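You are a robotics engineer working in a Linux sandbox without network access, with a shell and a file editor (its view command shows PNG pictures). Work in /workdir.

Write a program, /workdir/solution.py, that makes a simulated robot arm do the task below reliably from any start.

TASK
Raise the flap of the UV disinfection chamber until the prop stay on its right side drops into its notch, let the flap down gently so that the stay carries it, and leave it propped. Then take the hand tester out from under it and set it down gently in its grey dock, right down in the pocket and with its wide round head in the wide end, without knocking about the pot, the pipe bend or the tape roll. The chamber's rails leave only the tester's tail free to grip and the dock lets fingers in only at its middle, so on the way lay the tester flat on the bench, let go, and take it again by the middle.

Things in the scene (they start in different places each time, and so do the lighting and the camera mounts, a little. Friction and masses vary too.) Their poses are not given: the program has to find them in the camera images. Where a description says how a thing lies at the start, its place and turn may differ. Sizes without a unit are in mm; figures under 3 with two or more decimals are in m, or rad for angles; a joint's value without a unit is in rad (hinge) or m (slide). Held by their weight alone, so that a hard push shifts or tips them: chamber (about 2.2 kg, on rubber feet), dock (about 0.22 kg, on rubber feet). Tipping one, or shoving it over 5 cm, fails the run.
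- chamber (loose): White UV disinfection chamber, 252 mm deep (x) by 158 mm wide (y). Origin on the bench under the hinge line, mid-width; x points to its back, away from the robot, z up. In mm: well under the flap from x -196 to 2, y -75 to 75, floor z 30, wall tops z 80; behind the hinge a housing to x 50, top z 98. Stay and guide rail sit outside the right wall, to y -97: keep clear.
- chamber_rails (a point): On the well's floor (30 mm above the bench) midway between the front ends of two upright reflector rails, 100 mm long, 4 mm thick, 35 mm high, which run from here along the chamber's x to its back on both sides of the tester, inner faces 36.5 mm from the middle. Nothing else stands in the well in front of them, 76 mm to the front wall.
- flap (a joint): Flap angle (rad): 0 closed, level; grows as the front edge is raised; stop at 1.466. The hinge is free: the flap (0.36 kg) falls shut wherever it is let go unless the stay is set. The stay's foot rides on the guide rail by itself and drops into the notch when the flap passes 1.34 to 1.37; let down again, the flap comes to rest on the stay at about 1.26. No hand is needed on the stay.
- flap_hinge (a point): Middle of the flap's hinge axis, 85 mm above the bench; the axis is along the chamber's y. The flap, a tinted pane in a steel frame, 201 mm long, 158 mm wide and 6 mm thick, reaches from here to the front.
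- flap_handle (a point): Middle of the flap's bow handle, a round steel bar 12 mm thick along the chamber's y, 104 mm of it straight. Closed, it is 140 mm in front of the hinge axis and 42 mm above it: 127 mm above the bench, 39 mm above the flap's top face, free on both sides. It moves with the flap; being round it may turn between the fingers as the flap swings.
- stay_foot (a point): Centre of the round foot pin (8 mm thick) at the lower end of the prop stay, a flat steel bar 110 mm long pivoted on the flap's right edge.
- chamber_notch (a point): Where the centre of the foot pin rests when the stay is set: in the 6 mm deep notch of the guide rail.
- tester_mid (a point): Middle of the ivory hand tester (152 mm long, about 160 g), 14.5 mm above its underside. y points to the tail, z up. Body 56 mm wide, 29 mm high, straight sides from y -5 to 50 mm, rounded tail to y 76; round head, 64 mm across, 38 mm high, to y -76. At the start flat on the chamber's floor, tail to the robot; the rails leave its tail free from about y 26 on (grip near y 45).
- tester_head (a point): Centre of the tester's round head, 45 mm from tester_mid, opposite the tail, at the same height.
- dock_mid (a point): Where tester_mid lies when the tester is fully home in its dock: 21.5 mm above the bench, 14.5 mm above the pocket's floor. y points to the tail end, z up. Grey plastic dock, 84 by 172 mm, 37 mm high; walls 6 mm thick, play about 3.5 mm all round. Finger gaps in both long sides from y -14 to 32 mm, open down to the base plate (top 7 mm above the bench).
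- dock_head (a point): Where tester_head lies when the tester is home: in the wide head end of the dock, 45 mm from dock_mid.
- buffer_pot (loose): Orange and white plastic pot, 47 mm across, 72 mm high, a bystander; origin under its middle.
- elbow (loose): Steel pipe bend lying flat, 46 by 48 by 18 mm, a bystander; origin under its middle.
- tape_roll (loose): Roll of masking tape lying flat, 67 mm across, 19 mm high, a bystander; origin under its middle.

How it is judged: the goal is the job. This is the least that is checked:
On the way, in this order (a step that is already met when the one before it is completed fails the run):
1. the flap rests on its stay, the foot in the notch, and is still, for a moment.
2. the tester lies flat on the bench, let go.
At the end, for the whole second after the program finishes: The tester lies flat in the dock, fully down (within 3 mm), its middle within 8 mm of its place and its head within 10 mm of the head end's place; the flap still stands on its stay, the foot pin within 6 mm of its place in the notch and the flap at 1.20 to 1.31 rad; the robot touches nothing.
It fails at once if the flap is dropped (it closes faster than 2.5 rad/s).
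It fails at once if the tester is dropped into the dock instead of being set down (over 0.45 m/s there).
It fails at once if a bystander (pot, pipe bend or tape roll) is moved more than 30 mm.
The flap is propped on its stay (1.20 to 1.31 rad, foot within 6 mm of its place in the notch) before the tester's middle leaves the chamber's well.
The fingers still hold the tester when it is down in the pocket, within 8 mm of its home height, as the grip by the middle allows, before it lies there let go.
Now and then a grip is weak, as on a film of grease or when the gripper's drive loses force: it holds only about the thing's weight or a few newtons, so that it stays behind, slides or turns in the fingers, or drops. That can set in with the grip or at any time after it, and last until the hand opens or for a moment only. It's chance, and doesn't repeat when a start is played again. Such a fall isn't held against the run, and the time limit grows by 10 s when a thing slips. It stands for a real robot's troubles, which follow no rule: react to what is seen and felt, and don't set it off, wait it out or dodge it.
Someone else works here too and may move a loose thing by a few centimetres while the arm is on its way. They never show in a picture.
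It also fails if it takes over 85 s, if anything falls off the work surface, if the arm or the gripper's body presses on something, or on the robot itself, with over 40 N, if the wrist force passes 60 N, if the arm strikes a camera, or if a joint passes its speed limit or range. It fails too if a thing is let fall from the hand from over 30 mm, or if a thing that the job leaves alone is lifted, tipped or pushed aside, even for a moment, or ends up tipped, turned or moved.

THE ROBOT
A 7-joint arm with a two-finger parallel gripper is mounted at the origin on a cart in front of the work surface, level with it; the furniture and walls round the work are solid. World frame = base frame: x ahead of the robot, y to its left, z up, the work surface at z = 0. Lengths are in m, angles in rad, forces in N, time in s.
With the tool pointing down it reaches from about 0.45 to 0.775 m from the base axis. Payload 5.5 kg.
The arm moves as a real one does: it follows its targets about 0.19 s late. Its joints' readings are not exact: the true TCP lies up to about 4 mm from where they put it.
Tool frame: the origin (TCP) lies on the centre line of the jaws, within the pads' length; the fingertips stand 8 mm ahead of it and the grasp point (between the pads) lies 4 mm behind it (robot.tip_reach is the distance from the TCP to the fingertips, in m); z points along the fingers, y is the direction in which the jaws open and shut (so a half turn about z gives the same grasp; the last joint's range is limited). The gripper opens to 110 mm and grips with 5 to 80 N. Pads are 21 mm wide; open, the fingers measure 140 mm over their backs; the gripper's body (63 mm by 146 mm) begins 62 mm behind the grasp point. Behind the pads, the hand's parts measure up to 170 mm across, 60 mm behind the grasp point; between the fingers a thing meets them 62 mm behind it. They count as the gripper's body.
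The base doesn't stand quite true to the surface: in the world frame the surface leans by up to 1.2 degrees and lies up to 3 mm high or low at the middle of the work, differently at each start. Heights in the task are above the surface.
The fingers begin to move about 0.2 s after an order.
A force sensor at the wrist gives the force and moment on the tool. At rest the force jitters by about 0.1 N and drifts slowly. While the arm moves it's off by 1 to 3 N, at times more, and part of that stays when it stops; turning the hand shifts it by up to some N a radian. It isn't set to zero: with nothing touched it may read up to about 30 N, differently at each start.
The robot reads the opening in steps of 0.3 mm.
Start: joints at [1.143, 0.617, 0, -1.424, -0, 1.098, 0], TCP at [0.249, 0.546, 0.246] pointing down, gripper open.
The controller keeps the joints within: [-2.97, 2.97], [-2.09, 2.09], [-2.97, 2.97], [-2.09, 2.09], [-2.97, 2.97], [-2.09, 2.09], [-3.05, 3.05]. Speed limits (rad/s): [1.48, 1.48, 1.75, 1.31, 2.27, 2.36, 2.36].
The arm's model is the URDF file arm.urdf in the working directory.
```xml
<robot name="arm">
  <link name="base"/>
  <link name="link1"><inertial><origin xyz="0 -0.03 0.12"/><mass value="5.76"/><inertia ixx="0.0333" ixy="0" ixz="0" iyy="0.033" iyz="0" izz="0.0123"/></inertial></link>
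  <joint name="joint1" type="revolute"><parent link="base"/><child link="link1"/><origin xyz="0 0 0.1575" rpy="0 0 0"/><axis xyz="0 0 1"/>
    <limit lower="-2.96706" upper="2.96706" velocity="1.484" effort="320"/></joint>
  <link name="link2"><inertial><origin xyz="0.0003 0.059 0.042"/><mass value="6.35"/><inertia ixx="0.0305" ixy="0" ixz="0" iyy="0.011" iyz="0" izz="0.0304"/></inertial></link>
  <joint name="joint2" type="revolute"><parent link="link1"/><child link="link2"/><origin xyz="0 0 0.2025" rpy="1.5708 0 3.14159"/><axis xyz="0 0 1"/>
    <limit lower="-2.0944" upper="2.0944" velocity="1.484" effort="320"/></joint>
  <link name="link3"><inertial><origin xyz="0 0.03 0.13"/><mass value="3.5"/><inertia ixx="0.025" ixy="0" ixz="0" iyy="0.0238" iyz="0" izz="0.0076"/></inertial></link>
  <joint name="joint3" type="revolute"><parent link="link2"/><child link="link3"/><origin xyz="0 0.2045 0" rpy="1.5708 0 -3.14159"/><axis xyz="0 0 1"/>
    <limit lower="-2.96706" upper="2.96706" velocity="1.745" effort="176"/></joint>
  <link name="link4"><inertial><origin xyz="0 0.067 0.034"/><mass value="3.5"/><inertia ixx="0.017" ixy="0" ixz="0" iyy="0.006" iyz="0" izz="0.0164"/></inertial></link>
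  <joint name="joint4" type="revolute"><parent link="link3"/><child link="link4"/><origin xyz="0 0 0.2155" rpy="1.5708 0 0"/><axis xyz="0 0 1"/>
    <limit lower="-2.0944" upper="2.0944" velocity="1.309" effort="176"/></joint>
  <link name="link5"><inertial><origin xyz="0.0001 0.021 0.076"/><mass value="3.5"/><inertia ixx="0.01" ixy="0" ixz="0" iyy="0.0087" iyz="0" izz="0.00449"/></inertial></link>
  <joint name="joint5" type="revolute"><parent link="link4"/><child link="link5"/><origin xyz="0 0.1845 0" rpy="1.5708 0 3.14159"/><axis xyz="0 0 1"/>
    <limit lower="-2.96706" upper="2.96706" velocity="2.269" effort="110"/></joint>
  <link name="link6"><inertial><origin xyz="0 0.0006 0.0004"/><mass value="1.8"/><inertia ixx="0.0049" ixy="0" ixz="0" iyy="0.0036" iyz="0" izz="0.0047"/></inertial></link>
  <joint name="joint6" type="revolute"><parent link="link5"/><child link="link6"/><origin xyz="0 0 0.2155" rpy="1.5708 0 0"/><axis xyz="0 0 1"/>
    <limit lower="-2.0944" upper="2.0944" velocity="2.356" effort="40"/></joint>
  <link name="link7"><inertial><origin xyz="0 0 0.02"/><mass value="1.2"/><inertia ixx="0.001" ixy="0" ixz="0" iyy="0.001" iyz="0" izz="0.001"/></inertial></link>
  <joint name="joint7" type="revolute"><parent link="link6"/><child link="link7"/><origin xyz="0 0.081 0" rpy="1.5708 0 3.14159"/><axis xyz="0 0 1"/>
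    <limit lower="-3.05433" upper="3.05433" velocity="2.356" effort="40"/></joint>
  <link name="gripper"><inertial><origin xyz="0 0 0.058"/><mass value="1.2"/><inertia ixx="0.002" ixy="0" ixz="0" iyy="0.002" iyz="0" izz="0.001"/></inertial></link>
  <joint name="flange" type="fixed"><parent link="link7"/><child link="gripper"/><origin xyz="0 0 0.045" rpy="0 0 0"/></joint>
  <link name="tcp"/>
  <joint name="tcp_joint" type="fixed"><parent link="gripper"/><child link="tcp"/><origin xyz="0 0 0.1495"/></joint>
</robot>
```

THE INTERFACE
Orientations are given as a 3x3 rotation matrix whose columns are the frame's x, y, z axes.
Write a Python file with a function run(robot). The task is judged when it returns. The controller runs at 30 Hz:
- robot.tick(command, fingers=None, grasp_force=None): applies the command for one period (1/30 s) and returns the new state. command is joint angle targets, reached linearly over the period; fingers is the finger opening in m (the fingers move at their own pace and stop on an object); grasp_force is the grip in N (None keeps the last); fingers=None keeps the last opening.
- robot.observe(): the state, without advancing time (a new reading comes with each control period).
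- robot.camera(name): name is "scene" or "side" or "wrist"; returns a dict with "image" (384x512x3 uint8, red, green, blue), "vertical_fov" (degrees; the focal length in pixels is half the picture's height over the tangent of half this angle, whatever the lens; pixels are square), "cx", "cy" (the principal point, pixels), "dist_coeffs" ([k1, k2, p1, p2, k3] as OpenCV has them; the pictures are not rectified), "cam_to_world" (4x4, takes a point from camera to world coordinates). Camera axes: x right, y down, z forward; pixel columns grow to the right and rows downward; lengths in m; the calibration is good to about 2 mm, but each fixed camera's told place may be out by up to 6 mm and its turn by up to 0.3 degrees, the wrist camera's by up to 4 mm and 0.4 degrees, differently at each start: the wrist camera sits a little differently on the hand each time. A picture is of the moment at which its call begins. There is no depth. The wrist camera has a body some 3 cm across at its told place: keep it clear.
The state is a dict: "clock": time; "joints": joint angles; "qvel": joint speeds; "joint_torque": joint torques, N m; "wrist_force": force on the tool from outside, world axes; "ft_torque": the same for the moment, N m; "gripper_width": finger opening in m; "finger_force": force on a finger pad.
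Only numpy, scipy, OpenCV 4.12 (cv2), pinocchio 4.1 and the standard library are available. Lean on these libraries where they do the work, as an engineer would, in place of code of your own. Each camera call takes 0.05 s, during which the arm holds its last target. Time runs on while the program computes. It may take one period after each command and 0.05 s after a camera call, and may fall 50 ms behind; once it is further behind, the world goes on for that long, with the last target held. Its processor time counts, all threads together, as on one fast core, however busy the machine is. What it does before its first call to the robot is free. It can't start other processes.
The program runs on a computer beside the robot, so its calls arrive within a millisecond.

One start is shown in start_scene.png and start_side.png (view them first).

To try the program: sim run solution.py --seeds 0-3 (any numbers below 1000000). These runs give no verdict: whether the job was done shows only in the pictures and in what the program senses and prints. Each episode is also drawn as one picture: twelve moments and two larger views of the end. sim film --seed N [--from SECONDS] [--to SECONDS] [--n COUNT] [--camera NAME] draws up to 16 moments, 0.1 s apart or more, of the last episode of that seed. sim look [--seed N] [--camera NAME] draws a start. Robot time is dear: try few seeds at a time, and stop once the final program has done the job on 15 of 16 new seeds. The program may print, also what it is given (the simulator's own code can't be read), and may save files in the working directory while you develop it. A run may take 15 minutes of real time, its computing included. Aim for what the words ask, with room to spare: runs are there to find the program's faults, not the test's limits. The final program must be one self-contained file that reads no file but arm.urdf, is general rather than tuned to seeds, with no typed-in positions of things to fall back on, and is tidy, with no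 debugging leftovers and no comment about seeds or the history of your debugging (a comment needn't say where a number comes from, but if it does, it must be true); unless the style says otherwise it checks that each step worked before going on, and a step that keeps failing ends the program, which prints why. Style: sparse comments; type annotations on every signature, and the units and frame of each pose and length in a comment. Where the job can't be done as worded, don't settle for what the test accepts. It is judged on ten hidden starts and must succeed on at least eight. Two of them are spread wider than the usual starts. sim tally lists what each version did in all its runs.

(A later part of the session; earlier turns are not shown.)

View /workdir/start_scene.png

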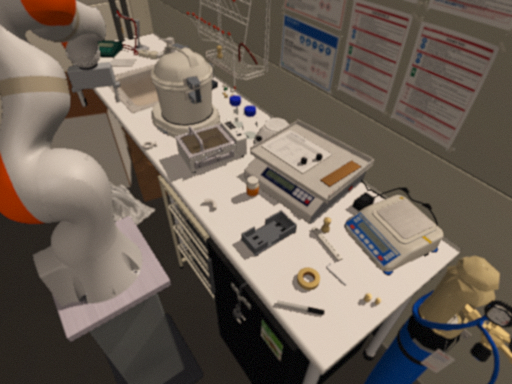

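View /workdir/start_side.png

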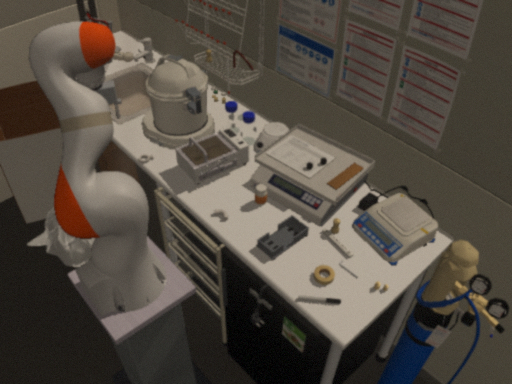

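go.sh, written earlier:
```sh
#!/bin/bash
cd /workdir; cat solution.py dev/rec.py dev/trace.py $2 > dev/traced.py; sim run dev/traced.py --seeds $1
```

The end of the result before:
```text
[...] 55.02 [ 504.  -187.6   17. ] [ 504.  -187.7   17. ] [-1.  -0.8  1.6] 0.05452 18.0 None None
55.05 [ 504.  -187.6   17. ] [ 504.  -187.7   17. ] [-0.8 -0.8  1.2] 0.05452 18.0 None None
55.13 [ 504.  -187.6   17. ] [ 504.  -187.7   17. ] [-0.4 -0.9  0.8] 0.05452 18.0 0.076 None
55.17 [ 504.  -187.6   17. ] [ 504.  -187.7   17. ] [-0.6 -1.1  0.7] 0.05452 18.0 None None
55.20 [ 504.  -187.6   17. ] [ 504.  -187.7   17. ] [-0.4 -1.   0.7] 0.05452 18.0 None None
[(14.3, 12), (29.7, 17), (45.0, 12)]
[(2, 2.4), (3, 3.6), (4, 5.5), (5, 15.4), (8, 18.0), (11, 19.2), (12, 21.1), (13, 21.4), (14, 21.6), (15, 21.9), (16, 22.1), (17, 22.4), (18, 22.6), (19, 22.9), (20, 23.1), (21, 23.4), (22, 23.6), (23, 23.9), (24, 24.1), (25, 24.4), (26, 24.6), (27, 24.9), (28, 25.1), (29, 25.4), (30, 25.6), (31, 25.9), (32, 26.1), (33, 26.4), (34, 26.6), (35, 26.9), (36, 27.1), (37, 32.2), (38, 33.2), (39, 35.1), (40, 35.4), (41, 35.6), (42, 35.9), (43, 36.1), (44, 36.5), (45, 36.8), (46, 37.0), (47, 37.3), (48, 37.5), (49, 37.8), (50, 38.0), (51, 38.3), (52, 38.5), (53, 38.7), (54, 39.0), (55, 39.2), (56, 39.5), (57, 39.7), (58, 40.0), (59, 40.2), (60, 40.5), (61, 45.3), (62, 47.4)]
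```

```bash
cd /workdir; for z in 0.029 0.0296 0.0302; do echo z $z; sed "s/BUTTON = np.array(\[-0.0019, -0.0101, 0.029\])/BUTTON = np.array([-0.0019+($z-.029)*.13, -0.0101-($z-.029)*.08, $z])/; s/^BUTTON_RADIUS = 0.0059/BUTTON_RADIUS = 0.0059*(1-($z-.029)\/.11)/" solution.py > dev/tmp_sol.py; sed 's/from solution import/from dev.tmp_sol import/' dev/t3.py > dev/t3b.py; sed 's/dev.t3 /dev.t3b /' dev/t5.py > dev/t5b.py; python3 -m dev.t5b 92026 12,39,50,60 | cut -c1-70;  python3 -m dev.t5b 11622 20,53,64,74| cut -c1-70; done
```

```text
z 0.029
12 [-45.1045  -0.2366  13.4403] [-0.2077 -8.9866  0.0984] 0.06 0.95454
39 [-8.2544 -0.6696 14.1062] [-0.0311 -2.313  -0.125 ] 0.16 0.56060606
50 [-8.6141 -0.7185 13.8216] [-0.0249 -1.7424 -0.1529] 0.15 0.56060606
60 [-8.501  -0.6609 13.749 ] [ 0.1051 -2.4098 -0.2444] 0.15 0.56060606
20 [-44.9783  -0.2042  13.0958] [-0.1242 -8.7237 -0.1376] 0.05 1.0 [np
53 [-8.4369 -0.7037 12.86  ] [ 0.1202 -0.619   0.2577] 0.16 0.56060606
64 [-8.4357 -0.6624 12.9353] [ 0.0761 -0.5008  0.2671] 0.21 0.56060606
74 [-8.3393 -0.6924 13.0567] [ 0.0534 -0.5645  0.293 ] 0.13 0.56060606
z 0.0296
12 [-45.1144  -0.2336  13.4395] [-0.1925 -8.9438  0.111 ] 0.05 0.95454
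39 [-8.1711 -0.6464 14.1875] [ 0.0238 -3.1315 -0.2347] 0.13 0.56060606
50 [-8.4136 -0.7071 13.877 ] [-0.0308 -2.8992 -0.3091] 0.19 0.56060606
60 [-8.4941 -0.6672 13.7367] [ 0.0567 -3.0744 -0.3487] 0.13 0.56060606
20 [-44.9809  -0.2006  13.0993] [-0.1037 -8.696  -0.1393] 0.05 1.0 [np
53 [-8.2628 -0.7351 12.9821] [ 0.0227 -1.6002  0.1011] 0.15 0.56060606
64 [-8.2012 -0.6851 13.103 ] [ 0.0425 -1.5662  0.1111] 0.19 0.56060606
74 [-8.1292 -0.7143 13.2004] [ 0.0016 -1.6098  0.1266] 0.13 0.56060606
z 0.0302
12 [-45.2601  -0.189   13.3329] [-0.1129 -8.568   0.1377] 0.06 0.95454
39 [-8.1462 -0.6481 14.1939] [-0.0264 -3.7229 -0.3694] 0.12 0.56060606
50 [-7.9741 -0.7496 14.3395] [-0.0287 -4.0943 -0.3908] 0.18 0.56060606
60 [-8.0789 -0.7127 14.1813] [ 0.0413 -4.1991 -0.4084] 0.13 0.56060606
20 [-45.0048  -0.2096  13.1285] [-0.1243 -8.6158 -0.14  ] 0.06 1.0 [np
53 [-23.4778  -1.6088  11.5161] [-1.2685 24.7694  1.6972] 0.21 0.57575
64 [-7.9953 -0.7269 13.2791] [-0.0661 -2.5368 -0.0331] 0.2 0.560606060
74 [-7.9088 -0.76   13.399 ] [-0.1108 -2.6015 -0.0182] 0.11 0.56060606
```

```bash
cd /workdir; cat > dev/t6.py <<'E'
from dev.t3 import *
import sys
for k in sys.argv[1:]:
  o,log=pickle.load(open('data/r_%s.pkl'%k,'rb'))
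  E=mount_error(o[2],arm.fk(o[2]['state']['joints'])); out=[]
  for c in o:
    if c['name']=='wrist' and .04<c['state']['gripper_width']<.0552 and c['state']['clock']>15:
      H=arm.fk(c['state']['joints']); T=find_tester(Picture(c,E),H)
      out.append(None if T is None else round(np.degrees(pin.log3((inv(T)@H@DOWN)[:3,:3])[1])))
  print(k,out)
E
python3 -m dev.t6 92026 11622 23030
```

```text
92026 [-9, -9, -10, -10, -10, -9, -10, -9, -9, -9, -9, -9, -9, -9, -9, -9, -9, -9, -9, -9, -9, -9, -9, -9, -9, -2, -3, -2, -3, -2, -2, -2, -2, -2, -2, -2, -2, -2, -2, -2, -2, -2, -2, -2, -2, -3, -2, -1]
11622 [-9, -9, -12, -12, -9, -9, -9, -9, -9, -9, -9, -9, -9, -9, -9, -9, -9, -9, -9, -9, -9, -9, -9, -9, -9, -9, -9, -9, -9, -9, -9, -9, -9, -9, -9, -1, -1, -1, -1, -1, -1, -1, 0, 0, 0, 0, -1, 0, 0, 0, 0, -1, 0, -1, -1, 0, -1, 0, -1]
23030 [-9, -10, -10, -10, -10, -10, -10, -10, -10, -10, -10, -10, -10, -10, -10, -10, -10, -10, -10, -10, -10, -1, -1, -2, -1, -1, -1, -1, -1, -1, -1, -1, -1, -1, -1, -1, -2, -2, -2, -1, -1, -1, -1, -1]
```

```bash
cd /workdir; python3 - <<'E'
from dev.ed import Ed
e=Ed()
e.rep("        if share > best_share:\n            best, best_share = pose, share","        if share > best_share + 0.04:\n            best, best_share = pose, share")
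e.rep("0.2, 0.3, 0.2], 0.55","0.2, 0.3, 0.2], 0.5"); e.rep("0.02, 0.2, 0.02], 0.35","0.02, 0.2, 0.02], 0.3")
e.rep("""        self.surveys.append(self.fixed_pictures())
        self.map = BenchMap(self.bench, self.surveys[0], *self.surveys[-2:])""","""        self.map = BenchMap(self.bench, *self.surveys, self.fixed_pictures())""")
e.between("        for spot in self.map.spots(","        raise Failure(\"there is no free",'''        arm = self.arm
        for spot in self.map.spots(self.chamber, self.dock, grip, start, pull):
            above = raised(spot, CARRY_HEIGHT) @ grip
            if self.room(spot @ grip) > 0.002 and arm.reaches(start @ grip, above, raised(spot, -0.008) @ grip):
                hands = [arm.fk(joints) for joints in arm.knots(arm.ik(start @ grip), [above], 0.04)[1:]]
                heads = np.vstack([apply(inv(self.chamber) @ hand @ inv(grip), TESTER_OUTLINES[0]) for hand in hands])
                if clearance(heads, CHAMBER_BOXES[-3:]) > 0.008:
                    return spot
''')
e.rep("""    [(-185, -97, 40), (-15, -79, 68)], [(-80, -97, 55), (-15, -79, 160)],  # guide rail and stay
    [(-34, -79, 80), (10, 79, 180)], [(-64, -79, 180), (10, 79, 280)],  # propped flap
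]) / 1000
""","""    [(-185, -97, 40), (-15, -79, 68)], [(-80, -97, 55), (-15, -79, 85)],  # guide rail and the stay's foot
]) / 1000
FLAP_BOXES = np.array([  # when propped
    [(-65, -97, 85), (-15, -79, 160)], [(-34, -79, 80), (10, 79, 180)], [(-64, -79, 180), (10, 79, 280)],
]) / 1000
CHAMBER_BOXES = np.vstack([CASE_BOXES, FLAP_BOXES])
""")
e.rep("CHAMBER_BOXES = np.array([","CASE_BOXES = np.array([")
e.rep("CHAMBER_BOXES[-3:]","FLAP_BOXES")
e.rep("""            self.check_hold()
            if touched and self.is_home(self.held()):
""","""            if touched and self.is_home(self.held()):
                self.check_hold()
""")
e.rep("DOCK_FLOOR + 0.005) @ self.grip, speed=0.02","DOCK_FLOOR + 0.006) @ self.grip, speed=0.02")
e.save()
E
cat > dev/inj_a.py <<'E'

# weak tail grip from the middle of the swing out of the well; weak middle grip in the carry
_st={'n':0,'weak':False,'t':0,'done':set()}
_WHEN={1:2.6}
def _inject(s,f,g):
    t=s.last['clock']
    if f==0 and g==FIRM_GRIP and s.last['gripper_width']>.062: _st['n']+=1; _st['t']=t
    if f is not None and f>0: _st['weak']=False
    n=_st['n']
    if n in _WHEN and n not in _st['done'] and t>_st['t']+_WHEN[n]: _st['done'].add(n); _st['weak']=True; print('%.1f INJECT'%t)
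    return f,(1.0 if _st['weak'] else g)
E
sed 's/_WHEN={1:2.6}/_WHEN={1:0.0,2:3.4}/' dev/inj_a.py > dev/inj_b.py; dev/go.sh 4 dev/inj_b.py
```

```text
seed 4: ran (28.25 s)
  peaks (forces smoothed over 0.04 s; joint_speed as a share of its limit): {'wrist_N': 2.51, 'joint_speed': 0.7}
  printed:
    0.0 spot_chamber [620.0 235.0 0.0 h-12.0 s0.0] 
    2.5 find_chamber [608.5 239.7 35.0 h-10.2 s1.9] 
    3.6 find_chamber [608.4 238.8 26.1 h-10.2 s2.0] 
    flap: the fingers missed the handle
    8.8 find_chamber [620.8 239.3 -2.0 h-10.4 s1.0] 
    9.9 find_chamber [608.5 238.9 25.1 h-10.1 s2.0] 
    flap: the fingers missed the handle
    15.0 find_chamber [620.5 239.1 -2.2 h-10.4 s1.2] 
    16.2 find_chamber [608.5 238.7 24.9 h-10.2 s2.0] 
    flap: the chamber has been moved
    20.6 find_chamber [620.7 239.0 -2.0 h-10.4 s1.0] 
    21.8 find_chamber [608.6 238.7 24.9 h-10.2 s1.9] 
    flap: the fingers missed the handle
    26.9 find_chamber [620.8 238.9 -1.9 h-10.4 s1.0] 
    Gave up: the flap could not be propped
    rec 31511
seed 4 drawn, picture: /workdir/pics/film_36_4.png
1 run
```

```bash
cd /workdir; python3 - <<'E'
from dev.t3 import *
o,log=pickle.load(open('data/r_31511.pkl','rb'))
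E=mount_error(o[2],arm.fk(o[2]['state']['joints']))
ims=[]
for i in (2,3):
  p=Picture(o[i],E); C=find_chamber(p,shift(.62,.235,0)@turn(z=-.2)); w=warmth(p.rgb)
  ims.append(np.hstack([show(p,PANE.outlines,C),big(np.dstack([np.clip((w+.15)*400,0,255)]*3).astype('u1'),2,1)]))
save('m.png',np.vstack(ims))
E
```

View /workdir/m.png

```text
Traceback (most recent call last):
  File "<stdin>", line 7, in <module>
  File "/workdir/dev/t3.py", line 10, in show
    for o in outlines: cv2.polylines(im,[((pic.project(apply(pose,o))+.5)*f*16-8).astype('i4')],True,col,1,cv2.LINE_AA,4)
                                                       ~~~~~^^^^^^^^
  File "/workdir/solution.py", line 59, in apply
    return points @ pose[:3, :3].T + pose[:3, 3]
                    ~~~~^^^^^^^^
TypeError: 'NoneType' object is not subscriptable
```

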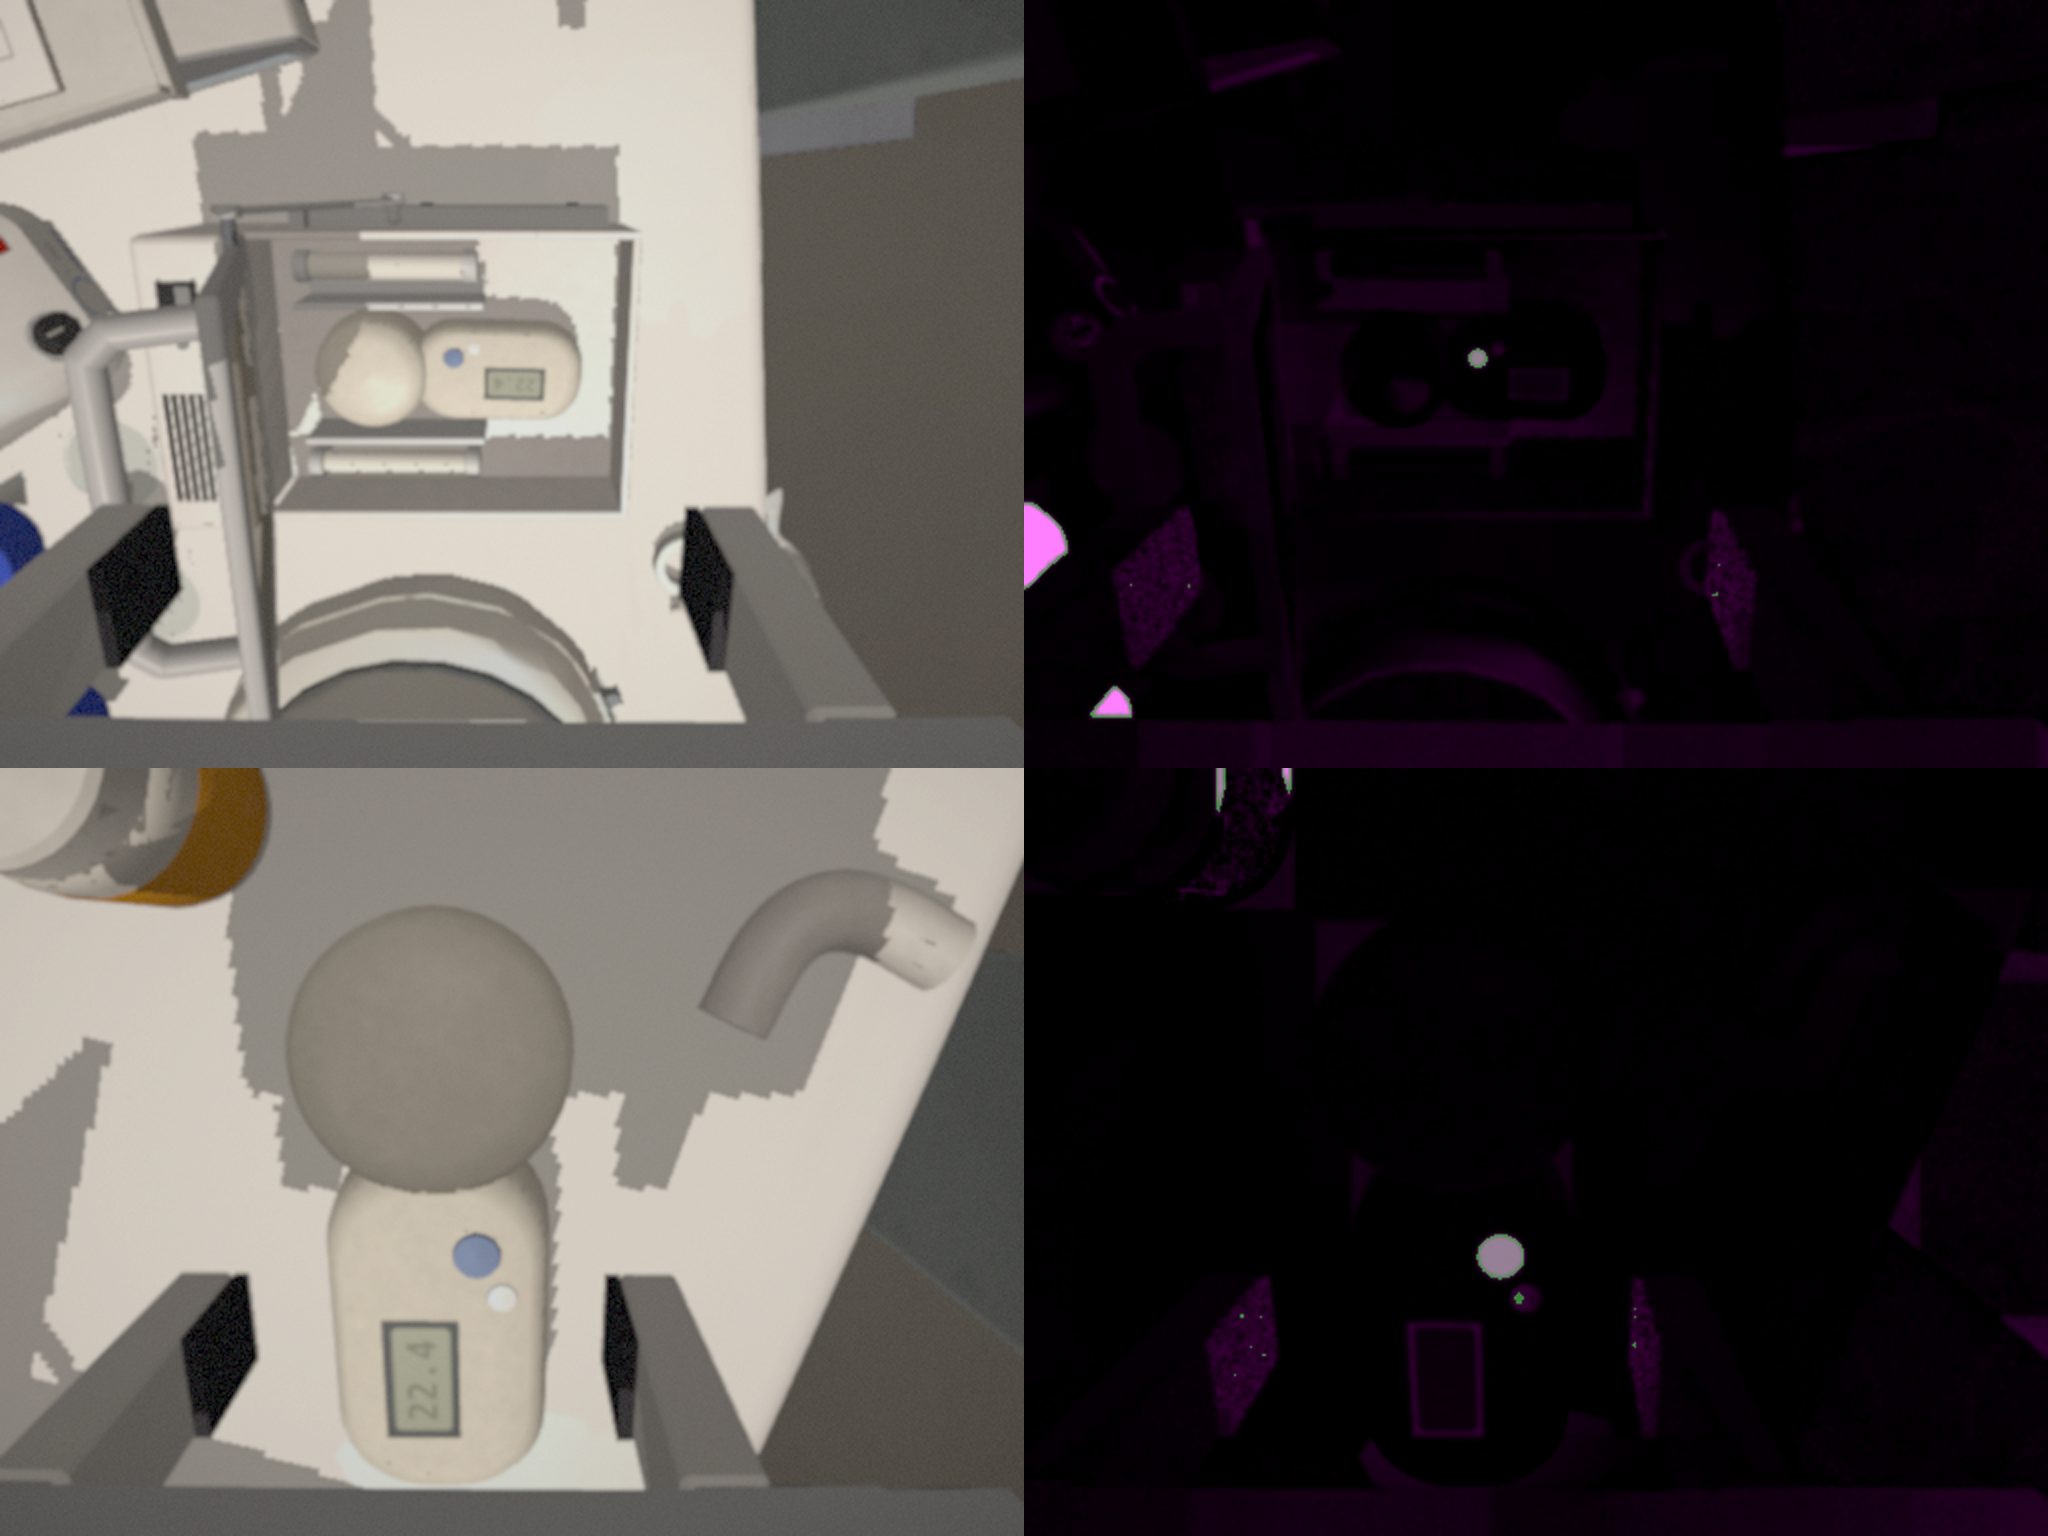

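```bash
cd /workdir; python3 - <<'E'
from dev.t3 import *
o,log=pickle.load(open('data/r_31511.pkl','rb'))
E=mount_error(o[2],arm.fk(o[2]['state']['joints']))
ims=[]
for i in (2,3):
  p=Picture(o[i],E); C=shift(.6207,.239,-.002)@turn(z=-.181); w=warmth(p.rgb)
  ims.append(np.hstack([show(p,PANE.outlines,C),big(np.dstack([np.clip((w+.15)*400,0,255)]*3).astype('u1'),2,1)]))
save('m.png',np.vstack(ims))
E
```

View /workdir/m.png

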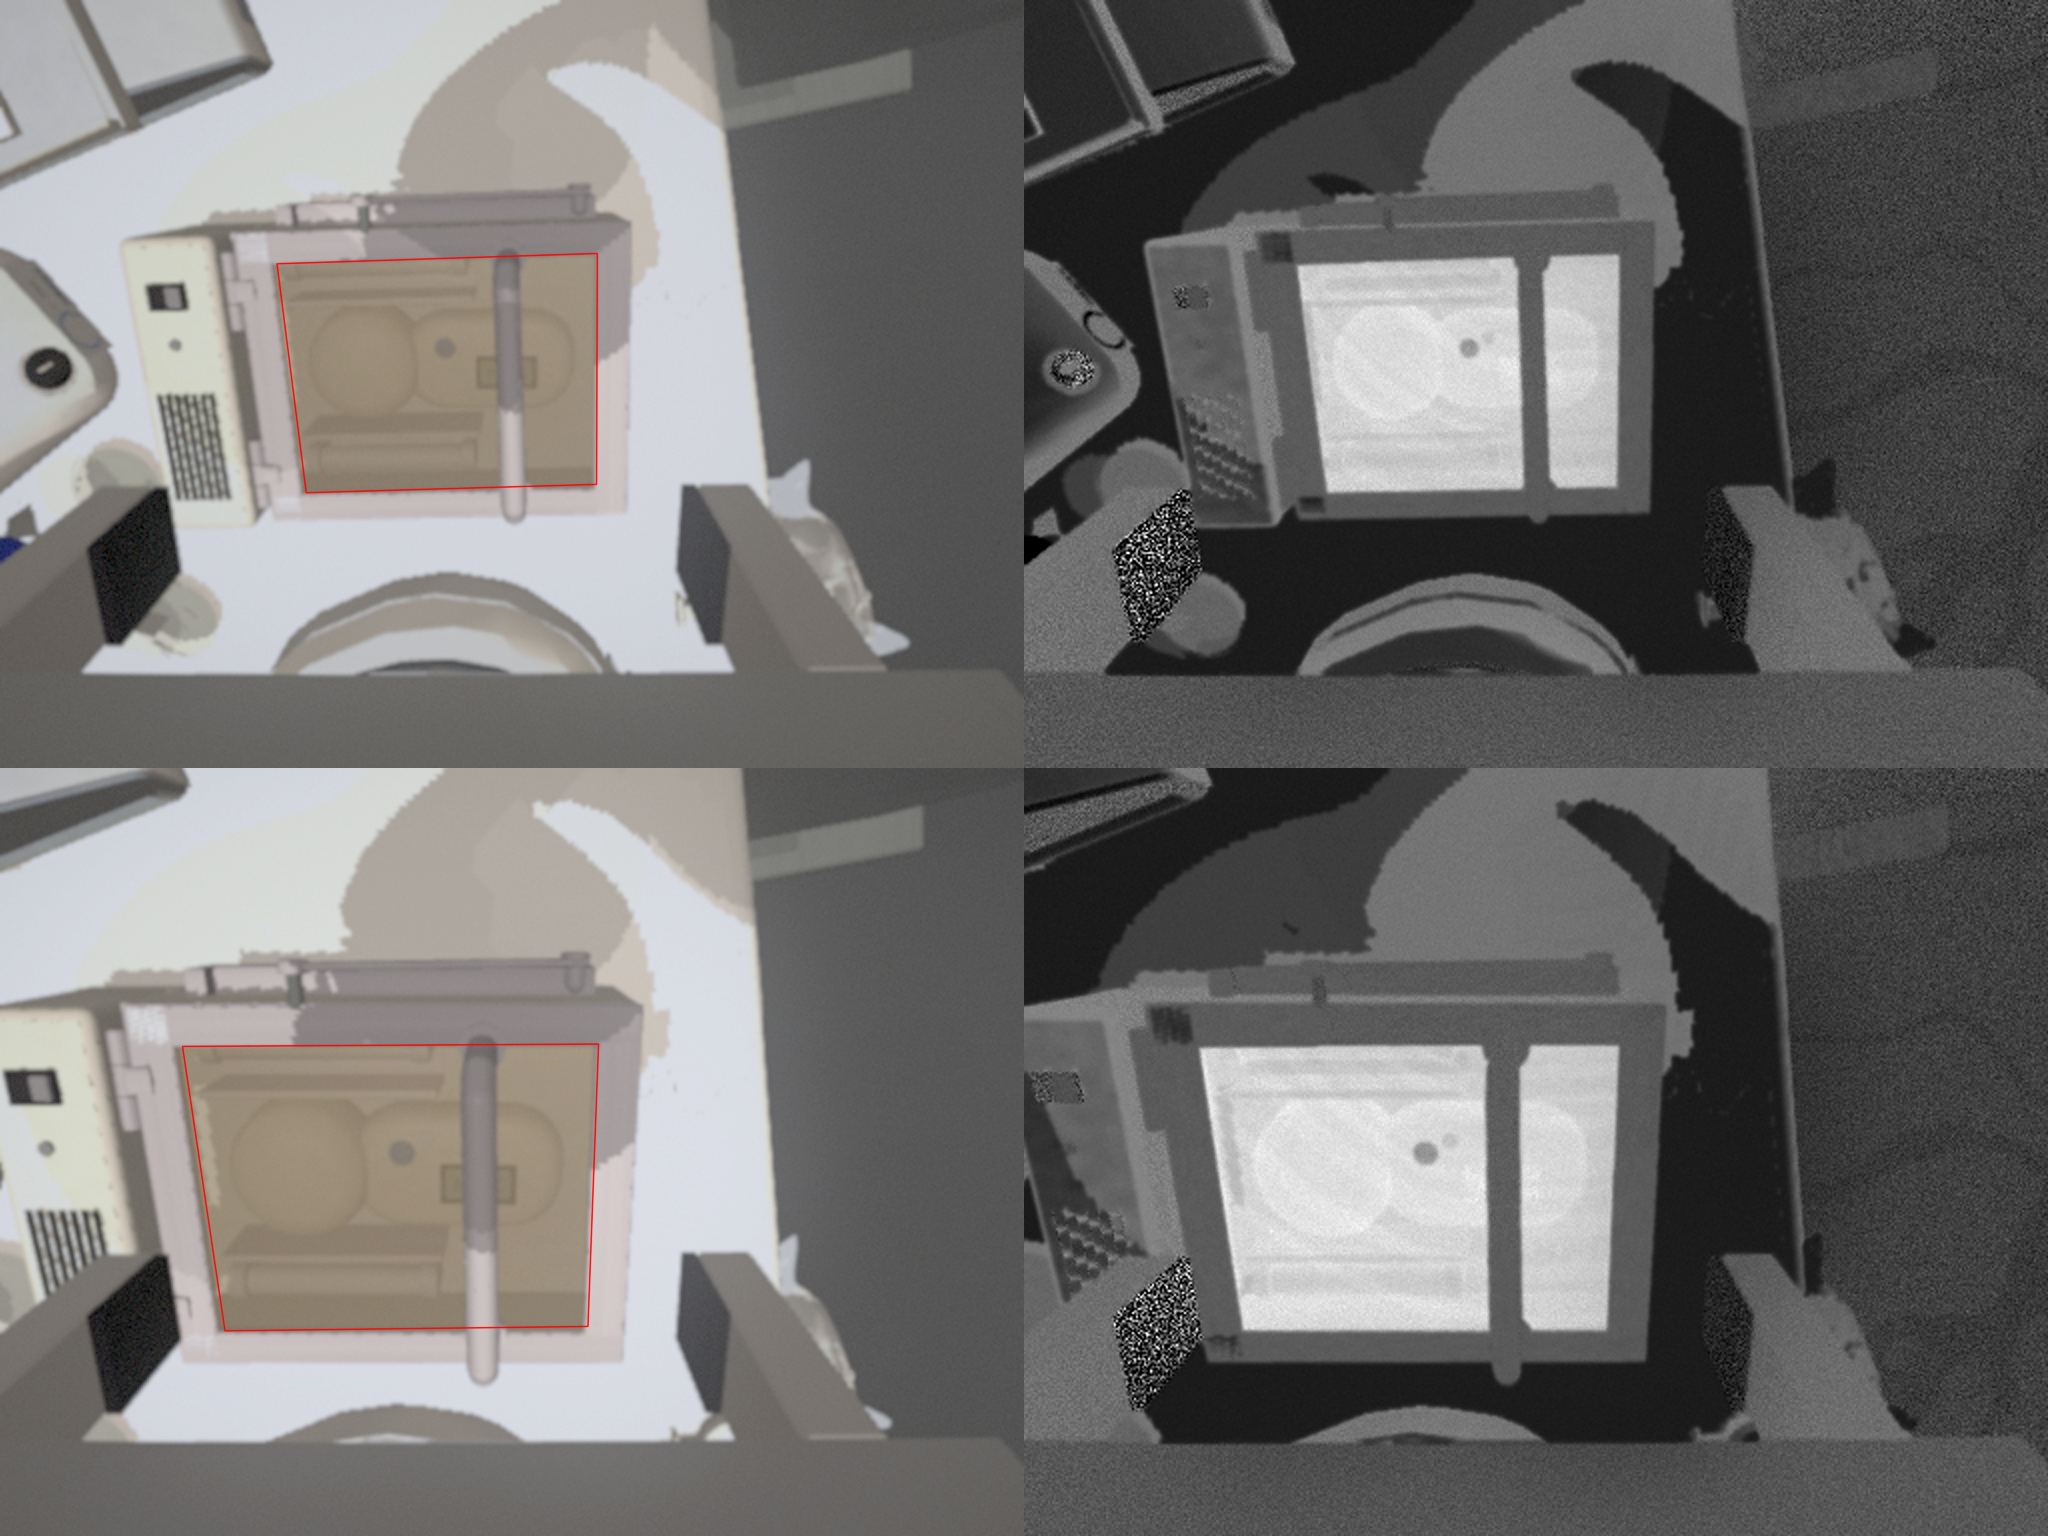

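```bash
cd /workdir; python3 - <<'E'
from dev.ed import Ed
e=Ed()
e.rep("standout(warmth(picture.rectify(grid)), 51, 0.2)","standout(warmth(picture.rectify(grid) + 12), 51, 0.7)")
e.rep("""(12, 6, 3), 0.005)
    return pose if share > 0.5 else None""","""(12, 6, 3), 0.005)
    return pose if share > 0.6 and abs(pose[2, 3]) < 0.02 else None""")
e.rep("np.minimum(standout(warmth(rgb), 41, 0.25), standout(darkness(rgb), 41, 0.4))","np.minimum(standout(warmth(rgb), 41, 0.45), standout(darkness(rgb), 41, 0.6))")
e.rep("score < 0.25:\n        raise Failure(\"the chamber","score < 0.15:\n        raise Failure(\"the chamber")
e.save()
E
cat > dev/t7.py <<'E'
import solution
from dev.t3 import *
S=[]; f=solution.search
def g(*a):
    r=f(*a); S.append(round(r[1],2)); return r
solution.search=g
ff=solution.fit
def h(*a):
    r=ff(*a); S.append(round(r[1],2)); return r
solution.fit=h
for fn in sorted(glob.glob('data/s_*.pkl'),key=os.path.getmtime):
    s=pickle.load(open(fn,'rb')); S.clear(); ps=[Picture(s[n]) for n in('scene','side')]; C=spot_chamber(ps); D=spot_dock(ps,np.eye(4)); print(C[:2,3],D[:2,3],S)
for fn in sorted(glob.glob('data/r_*.pkl'),key=os.path.getmtime):
    o,log=pickle.load(open(fn,'rb')); S.clear(); ps=[Picture(c) for c in o[:2]]; C=spot_chamber(ps); D=spot_dock(ps,np.eye(4))
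    E=mount_error(o[2],arm.fk(o[2]['state']['joints'])); C1=find_chamber(Picture(o[2],E),C); C2=find_chamber(Picture(o[3],E),C1)
    print(fn,E[:3,3]*1e3,C1[:3,3],None if C2 is None else C2[:3,3],S)
E
python3 -m dev.t7;  dev/go.sh 4 dev/inj_b.py
```

```text
[0.62  0.235] [ 0.485 -0.215] [0.5, 0.71]
[0.655 0.265] [ 0.48 -0.3 ] [0.57, 0.8]
[0.64  0.255] [ 0.49  -0.195] [0.52, 0.64]
[0.645 0.235] [ 0.45 -0.24] [0.52, 0.73]
[0.625 0.25 ] [ 0.47  -0.215] [0.54, 0.73]
[0.615 0.225] [ 0.49 -0.19] [0.53, 0.62]
[0.605 0.25 ] [ 0.465 -0.165] [0.64, 0.68]
[0.59 0.26] [ 0.455 -0.275] [0.5, 0.66]
[0.645 0.285] [ 0.49 -0.24] [0.53, 0.62]
[0.615 0.25 ] [ 0.465 -0.3  ] [0.39, 0.7]
[0.605 0.27 ] [ 0.49 -0.15] [0.46, 0.66]
[0.58 0.29] [ 0.475 -0.105] [0.51, 0.76]
data/r_83892.pkl [-0.5037 -0.7841 -1.3025] [0.6386 0.2807 0.0055] None [0.44, 0.75, 0.63, 0.28, 0.92, 0.2, 0.46]
data/r_23030.pkl [ 0.5172  1.3852 -0.1701] [0.6418 0.2467 0.001 ] [0.6429 0.2465 0.0014] [0.52, 0.73, 0.65, 0.25, 0.93, 0.29, 0.95]
data/r_92026.pkl [ 3.0927  0.0558 -1.6264] [ 0.6501  0.2738 -0.0029] [ 0.6499  0.2735 -0.0039] [0.57, 0.8, 0.79, 0.29, 0.95, 0.31, 0.94]
data/r_11622.pkl [ 0.0821 -0.9854 -2.9211] [0.6299 0.2455 0.0019] [0.6307 0.2454 0.002 ] [0.52, 0.64, 0.75, 0.24, 0.93, 0.29, 0.93]
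data/r_31511.pkl [ 0.4527  3.2297 -4.3328] [ 0.6218  0.2379 -0.0006] [ 0.6216  0.2378 -0.001 ] [0.5, 0.71, 0.98, 0.32, 0.94, 0.34, 0.94]
seed 4: stopped at 42.42 s: the arm or the gripper's body pressed on something with over 40 N (gripper body/arm wrist3 on tester_c0) (42.42 s, 0.16 s of it while the program computed)
  peaks (forces smoothed over 0.04 s; joint_speed as a share of its limit): {'wrist_N': 48.82, 'joint_speed': 0.7}
  printed:
    0.0 spot_chamber [620.0 235.0 0.0 h-12.0 s0.0] 
    2.5 find_chamber [621.8 237.9 -0.6 h-10.5 s0.5] 
    3.7 find_chamber [621.9 237.3 -0.7 h-10.6 s0.7] 
    12.8 prop None 1.238 lean 0.20 give [0.  0.7 0. ]
    15.3 find_chamber None 
    15.3 spot_dock [485.0 -215.0 3.1 h-6.0 s0.7] 
    17.9 locate_tester [522.8 254.7 30.1 h-11.9 s0.7] True 
    17.9 choose_grip [-44.3 0.0 13.6 h180.0 s9.7] 0.076 False 
    17.9 choose_spot [500.0 -75.0 2.2 h15.0 s0.7] 
    20.6 INJECT
    21.0 note_grip [523.6 254.9 30.8 h-11.9 s0.7] True grip [-45.1 -0.3 12.9 h180.0 s9.7] droop 0.0 w 55.7
    tester: the tester slipped
    22.2 note_grip [521.9 255.3 35.3 h-11.9 s3.6] False grip [-45.5 -0.5 12.9 h179.9 s9.7] droop 3.1 w 55.7
    23.0 touch False [479.5 263.9 48.5 h168.1 s9.2]
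    24.4 touch True [479.5 263.9 44.1 h168.1 s9.2]
    24.4 let_go above floor 0.5
    25.7 recover [522.8 254.7 30.1 h-11.9 s0.7] 
    26.6 locate_tester [522.8 254.9 30.3 h-11.7 s0.7] True 
    26.6 choose_grip [-44.3 0.0 13.6 h180.0 s9.7] 0.076 False 
    26.6 choose_spot [500.0 -75.0 2.2 h15.0 s0.7] 
    29.6 note_grip [523.5 255.1 30.8 h-11.7 s0.7] True grip [-45.0 -0.3 13.0 h180.0 s9.7] droop 0.0 w 54.8
    32.6 INJECT
    tester: the tester slipped
    33.6 note_grip [445.0 116.0 70.0 h-62.3 s68.3] False grip [-40.2 -1.0 10.0 h179.2 s6.2] droop 68.2 w 56.0
    33.6 choose_spot [485.0 -90.0 2.5 h-15.0 s0.7] 
    34.6 note_grip [436.7 125.8 95.2 h-92.0 s86.7] False grip [-39.5 0.4 8.7 h-178.5 s6.0] droop 86.7 w 55.4
    35.3 note_grip [438.4 125.8 101.7 h-73.4 s86.7] False grip [-39.5 0.4 8.7 h-178.7 s6.0] droop 86.6 w 55.4
    37.5 note_grip [521.4 -99.1 102.9 h174.9 s85.0] False grip [-40.6 0.3 9.6 h-177.7 s5.9] droop 94.5 w 55.4
    39.5 touch False [553.9 -107.2 118.7 h167.3 s5.5]
    rec 31511
seed 4 drawn, picture: /workdir/pics/film_37_4.png
1 run
```

```bash
cd /workdir; python3 -m dev.fl 31511 38.5 42.5 3; sim film --seed 4 --from 37.5 --to 42.4 --n 12 --camera wrist
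```

View /workdir/pics/part_3_4.png

```text
38.59 [ 554.  -107.2  125.3] [ 553.9 -107.2  125.5] [ 0.4 -0.3  0.2] 0.05539 5.0 None 1.0
38.69 [ 554.  -107.2  124.6] [ 553.9 -107.2  125.3] [-0.2 -0.1 -0. ] 0.05539 5.0 None 1.0
38.79 [ 554.  -107.2  123.5] [ 553.9 -107.2  124.9] [-0.2  0.2 -0.6] 0.05539 5.0 None 1.0
38.89 [ 554.  -107.2  122.3] [ 553.9 -107.2  124.2] [-0.7  0.3 -0.9] 0.05539 5.0 None 1.0
38.99 [ 554.  -107.2  121.1] [ 553.9 -107.2  123.1] [-0.1  0.3 -0.6] 0.05539 5.0 None 1.0
39.09 [ 554.  -107.2  120. ] [ 553.9 -107.2  122. ] [ 0.5  0.3 -0.1] 0.05539 5.0 None 1.0
39.19 [ 554.  -107.2  119.1] [ 553.9 -107.2  120.9] [-0.1  0.2  0.1] 0.05539 5.0 None 1.0
39.29 [ 554.  -107.2  118.6] [ 553.9 -107.2  119.8] [-0.3  0.4 -0.6] 0.05539 5.0 None 1.0
39.39 [ 554.  -107.2  118.5] [ 553.9 -107.2  119.1] [-0.3  0.2 -0. ] 0.05539 5.0 None 1.0
39.49 [ 554.  -107.2  118.5] [ 553.9 -107.2  118.7] [-0.1  0.3 -0.3] 0.05539 5.0 None 1.0
39.59 [ 554.  -107.2  118.5] [ 553.9 -107.2  118.6] [ 0.   0.2 -0.3] 0.05539 5.0 None 1.0
39.69 [ 554.  -107.2  118.5] [ 553.9 -107.2  118.5] [ 0.   0.  -0.3] 0.05539 5.0 None 1.0
39.79 [ 554.  -107.2  118.5] [ 553.9 -107.2  118.5] [-0.   0.3 -0.4] 0.05539 5.0 None 1.0
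39.89 [ 554.  -107.2  118.5] [ 553.9 -107.2  118.5] [-0.1  0.5 -0.4] 0.05539 5.0 None 1.0
39.99 [ 554.  -107.2  118.5] [ 553.9 -107.2  118.5] [-0.1  0.1 -0.3] 0.05539 5.0 None 1.0
40.09 [ 552.9 -106.9  118.5] [ 553.9 -107.2  118.5] [ 0.2  0.3 -0.1] 0.05539 5.0 None 1.0
40.19 [ 550.2 -106.2  118.4] [ 553.3 -107.   118.5] [ 0.1  0.3 -0.5] 0.05539 5.0 None 1.0
40.29 [ 545.9 -105.   118.2] [ 551.6 -106.6  118.4] [ 0.3 -0.6  0.1] 0.05539 5.0 None 1.0
40.39 [ 541.1 -103.7  118.1] [ 548.6 -105.8  118.3] [ 0.4  0.3 -0.1] 0.05539 5.0 None 1.0
40.49 [ 536.3 -102.5  117.9] [ 544.5 -104.7  118.1] [ 0.4 -1.  -0.6] 0.05539 5.0 None 1.0
40.59 [ 531.5 -101.2  117.4] [ 540.  -103.5  118. ] [ 0.5  0.9 -0. ] 0.05539 5.0 None 1.0
40.69 [526.8 -99.9 116.5] [ 535.3 -102.2  117.6] [ 0.1  0.4 -0.3] 0.05539 5.0 None 1.0
40.79 [522.1 -98.7 115.2] [ 530.6 -100.9  117. ] [-0.6 -0.2 -0.3] 0.05539 5.0 None 1.0
40.89 [517.5 -97.4 113.9] [525.9 -99.7 116. ] [-0.4  0.3 -0.8] 0.05539 5.0 None 1.0
40.99 [512.8 -96.2 112.5] [521.2 -98.4 114.8] [-0.3  0.1 -0.1] 0.05539 5.0 None 1.0
41.09 [508.3 -95.  110.8] [516.7 -97.2 113.6] [0.2 0.7 9.1] 0.05539 5.0 None 1.0
41.19 [503.9 -93.9 108.8] [512.4 -96.1 112.3] [ 0.6 -0.3  8.9] 0.05539 4.9 None 1.0
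41.29 [499.7 -92.8 106.4] [507.9 -94.9 110.5] [ 1.1 -0.1  9.3] 0.05539 4.9 None 1.0
41.39 [495.5 -91.6 103.9] [503.5 -93.7 108.4] [ 0.4 -0.5  9.1] 0.05539 4.9 None 1.0
41.49 [491.3 -90.5 101.5] [499.2 -92.6 106. ] [ 0.5 -0.1  8.4] 0.05539 4.9 None 1.0
41.59 [487.3 -89.5  98.7] [494.9 -91.5 103.6] [-0.9  0.4  8.9] 0.0551 4.9 None 1.0
41.69 [483.6 -88.5  95.6] [490.8 -90.4 101. ] [-1.4  0.8  8.6] 0.0551 4.9 None 1.0
41.79 [480.  -87.6  92.2] [486.9 -89.4  98.1] [-1.4  0.9  8.5] 0.0551 4.9 None 1.0
41.89 [476.4 -86.7  88.8] [483.1 -88.4  94.9] [-1.4  0.3  9.7] 0.0551 4.9 None 1.0
41.99 [472.9 -85.8  85.4] [479.4 -87.5  91.6] [-2.3  1.   9.9] 0.05481 4.9 None 1.0
42.09 [469.7 -84.9  81.7] [475.9 -86.5  88.2] [-2.1 -0.3  7.9] 0.05481 4.9 None 1.0
42.19 [466.8 -84.2  77.7] [472.5 -85.7  84.6] [-2.4 -0.6  8.8] 0.05481 4.9 None 1.0
42.29 [464.1 -83.5  73.6] [469.3 -84.8  80.8] [-3.1  0.1  8.6] 0.05481 4.9 None 1.0
42.39 [461.4 -82.8  69.4] [466.3 -84.1  76.9] [-16.1   2.8  46. ] 0.05481 5.0 None 1.0
picture: /workdir/pics/part_3_4.png
```

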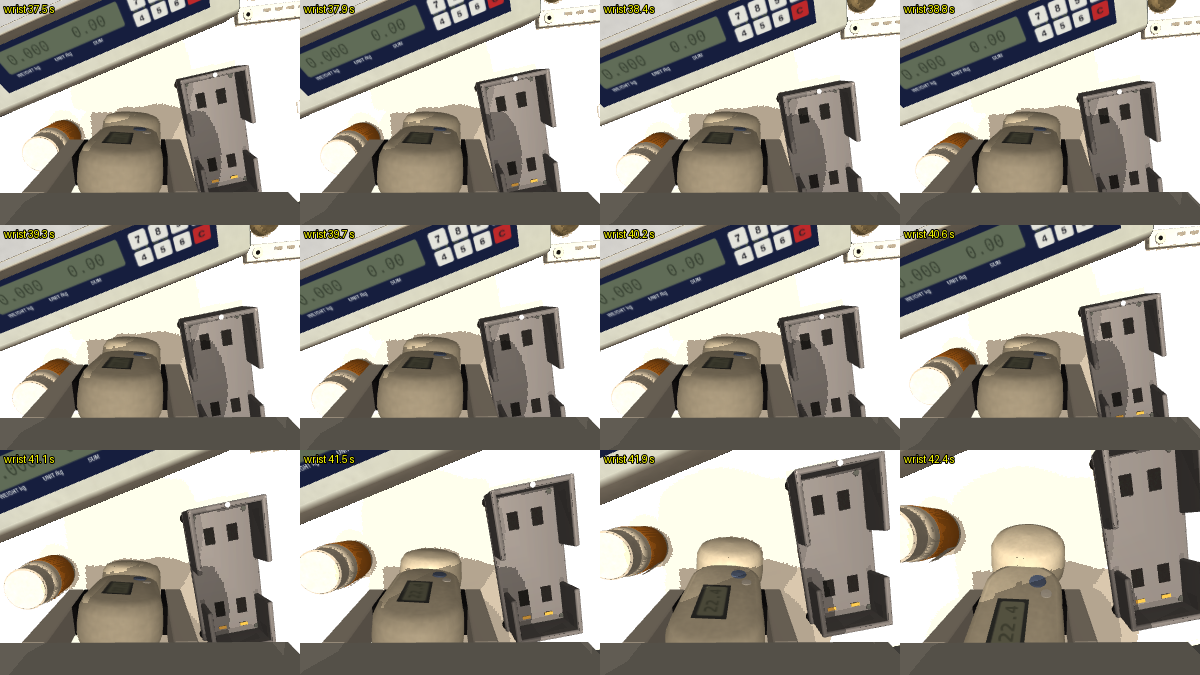

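```bash
cd /workdir; python3 - <<'E'
from dev.ed import Ed
e=Ed()
e.rep("TESTER_END = np.array([0.062, 0, 0.014])","TESTER_END = np.array([0.060, 0, 0.016])")
e.between("    def lay_down(","    def to_bench",'''    def runway(self, droop: float) -> Array:
        """Shift (tester frame) of the hand from where it will be once a drooping tester has rolled flat."""
        return shift(*-self.sag(droop) + [TESTER_END[2] * droop, 0, 0])

    def level_out(self, spot: Array) -> None:
        """Stand the drooping tester's low end on the bench and draw the hand away and down until it is level."""
        arm = self.arm
        standing = spot @ self.runway(self.droop) @ self.grip
        arm.move(raised(standing, 0.008), speed=0.1, limit=10)
        arm.touch(raised(standing, -0.012 * min(1.0, abs(self.droop))), speed=0.012, push=2.0)
        arm.fingers(0, SOFT_GRIP)
        for _ in range(5):
            start = self.held() @ inv(self.runway(self.droop))
            goal = self.droop - np.clip(self.droop, -0.55, 0.55)
            arc = [raised(start, 0.001) @ self.runway(droop) @ self.grip for droop in np.linspace(self.droop, goal, 5)]
            arm.touch(*(raised(pose, max(0.0, 0.018 - self.height(pose))) for pose in arc[1:]), speed=0.07, push=8)
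            self.note_grip()
            if abs(self.droop) < 0.15:
                return
        raise Failure("the tester does not turn level")

    def lay_down(self, spot: Array) -> None:
        """Lay the tester flat at about a pose on the bench and let it go."""
        arm = self.arm
        level = abs(self.droop) < LEVEL
        if level:
            arm.move(raised(spot, 0.007) @ self.grip, speed=0.1, limit=10, watch=self.check_hold)
            arm.fingers(0, LIGHT_GRIP, wait=False)
        else:
            self.level_out(spot)
        if not arm.touch(raised(arm.pose, -0.008 - self.height(self.held()))):
            raise Failure("the tester did not reach the bench")
        if self.height(self.held()) > 0.012:
            raise Failure("the tester came down on something")
        if level and not self.slipped:
            self.bench = raised(self.bench, self.height(self.held()))
        self.let_go()

''')
e.rep("if level and not self.slipped:\n            self.bench = raised(self.bench, self.height(self.held()))","if abs(self.droop) < 0.01:\n            self.bench = raised(self.bench, self.height(self.held()))")
e.rep("""        level = abs(self.droop) < LEVEL
        if level:""","""        if abs(self.droop) < LEVEL:""")
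e.rep("self.flat(spot, height) @ shift(*-self.sag(self.droop)[:2])","self.flat(spot @ self.runway(self.droop), height)")
e.save()
E
sed 's/_WHEN={1:2.6}/_WHEN={1:3.0}/' dev/inj_a.py > dev/inj_b.py; dev/go.sh 4 dev/inj_b.py
```

```text
seed 4: ran (34.97 s, 0.37 s of it while the program computed)
  peaks (forces smoothed over 0.04 s; joint_speed as a share of its limit): {'wrist_N': 10.63, 'joint_speed': 0.7}
  printed:
    0.0 spot_chamber [620.0 235.0 0.0 h-12.0 s0.0] 
    2.5 find_chamber [621.8 237.9 -0.6 h-10.5 s0.5] 
    3.7 find_chamber [621.9 237.3 -0.7 h-10.6 s0.7] 
    12.8 prop None 1.238 lean 0.20 give [0.  0.7 0. ]
    15.3 find_chamber None 
    15.3 spot_dock [485.0 -215.0 3.1 h-6.0 s0.7] 
    17.9 locate_tester [522.8 254.7 30.1 h-11.9 s0.7] True 
    17.9 choose_grip [-44.3 0.0 13.6 h180.0 s9.7] 0.076 False 
    17.9 choose_spot [500.0 -75.0 2.2 h15.0 s0.7] 
    21.0 note_grip [523.6 254.9 30.8 h-11.9 s0.7] True grip [-45.1 -0.3 12.9 h179.9 s9.7] droop 0.0 w 54.8
    23.6 INJECT
    tester: the tester slipped
    24.5 note_grip [445.1 171.1 67.1 h-62.2 s62.6] False grip [-44.7 0.3 6.5 h-179.0 s9.2] droop 62.7 w 55.7
    tester: there is no free place on the bench
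    24.9 note_grip [445.0 171.2 67.2 h-62.2 s62.7] False grip [-44.7 0.4 6.4 h-179.0 s9.2] droop 62.7 w 55.7
    tester: there is no free place on the bench
    26.1 touch True [439.8 180.8 107.2 h115.2 s8.9]
    26.1 let_go above floor 99.2
    27.4 recover [457.2 140.2 1.6 h-64.9 s0.7] 
    Gave up: the tester is not in sight, or not face up
    rec 31511
seed 4 drawn, picture: /workdir/pics/film_38_4.png
1 run
```

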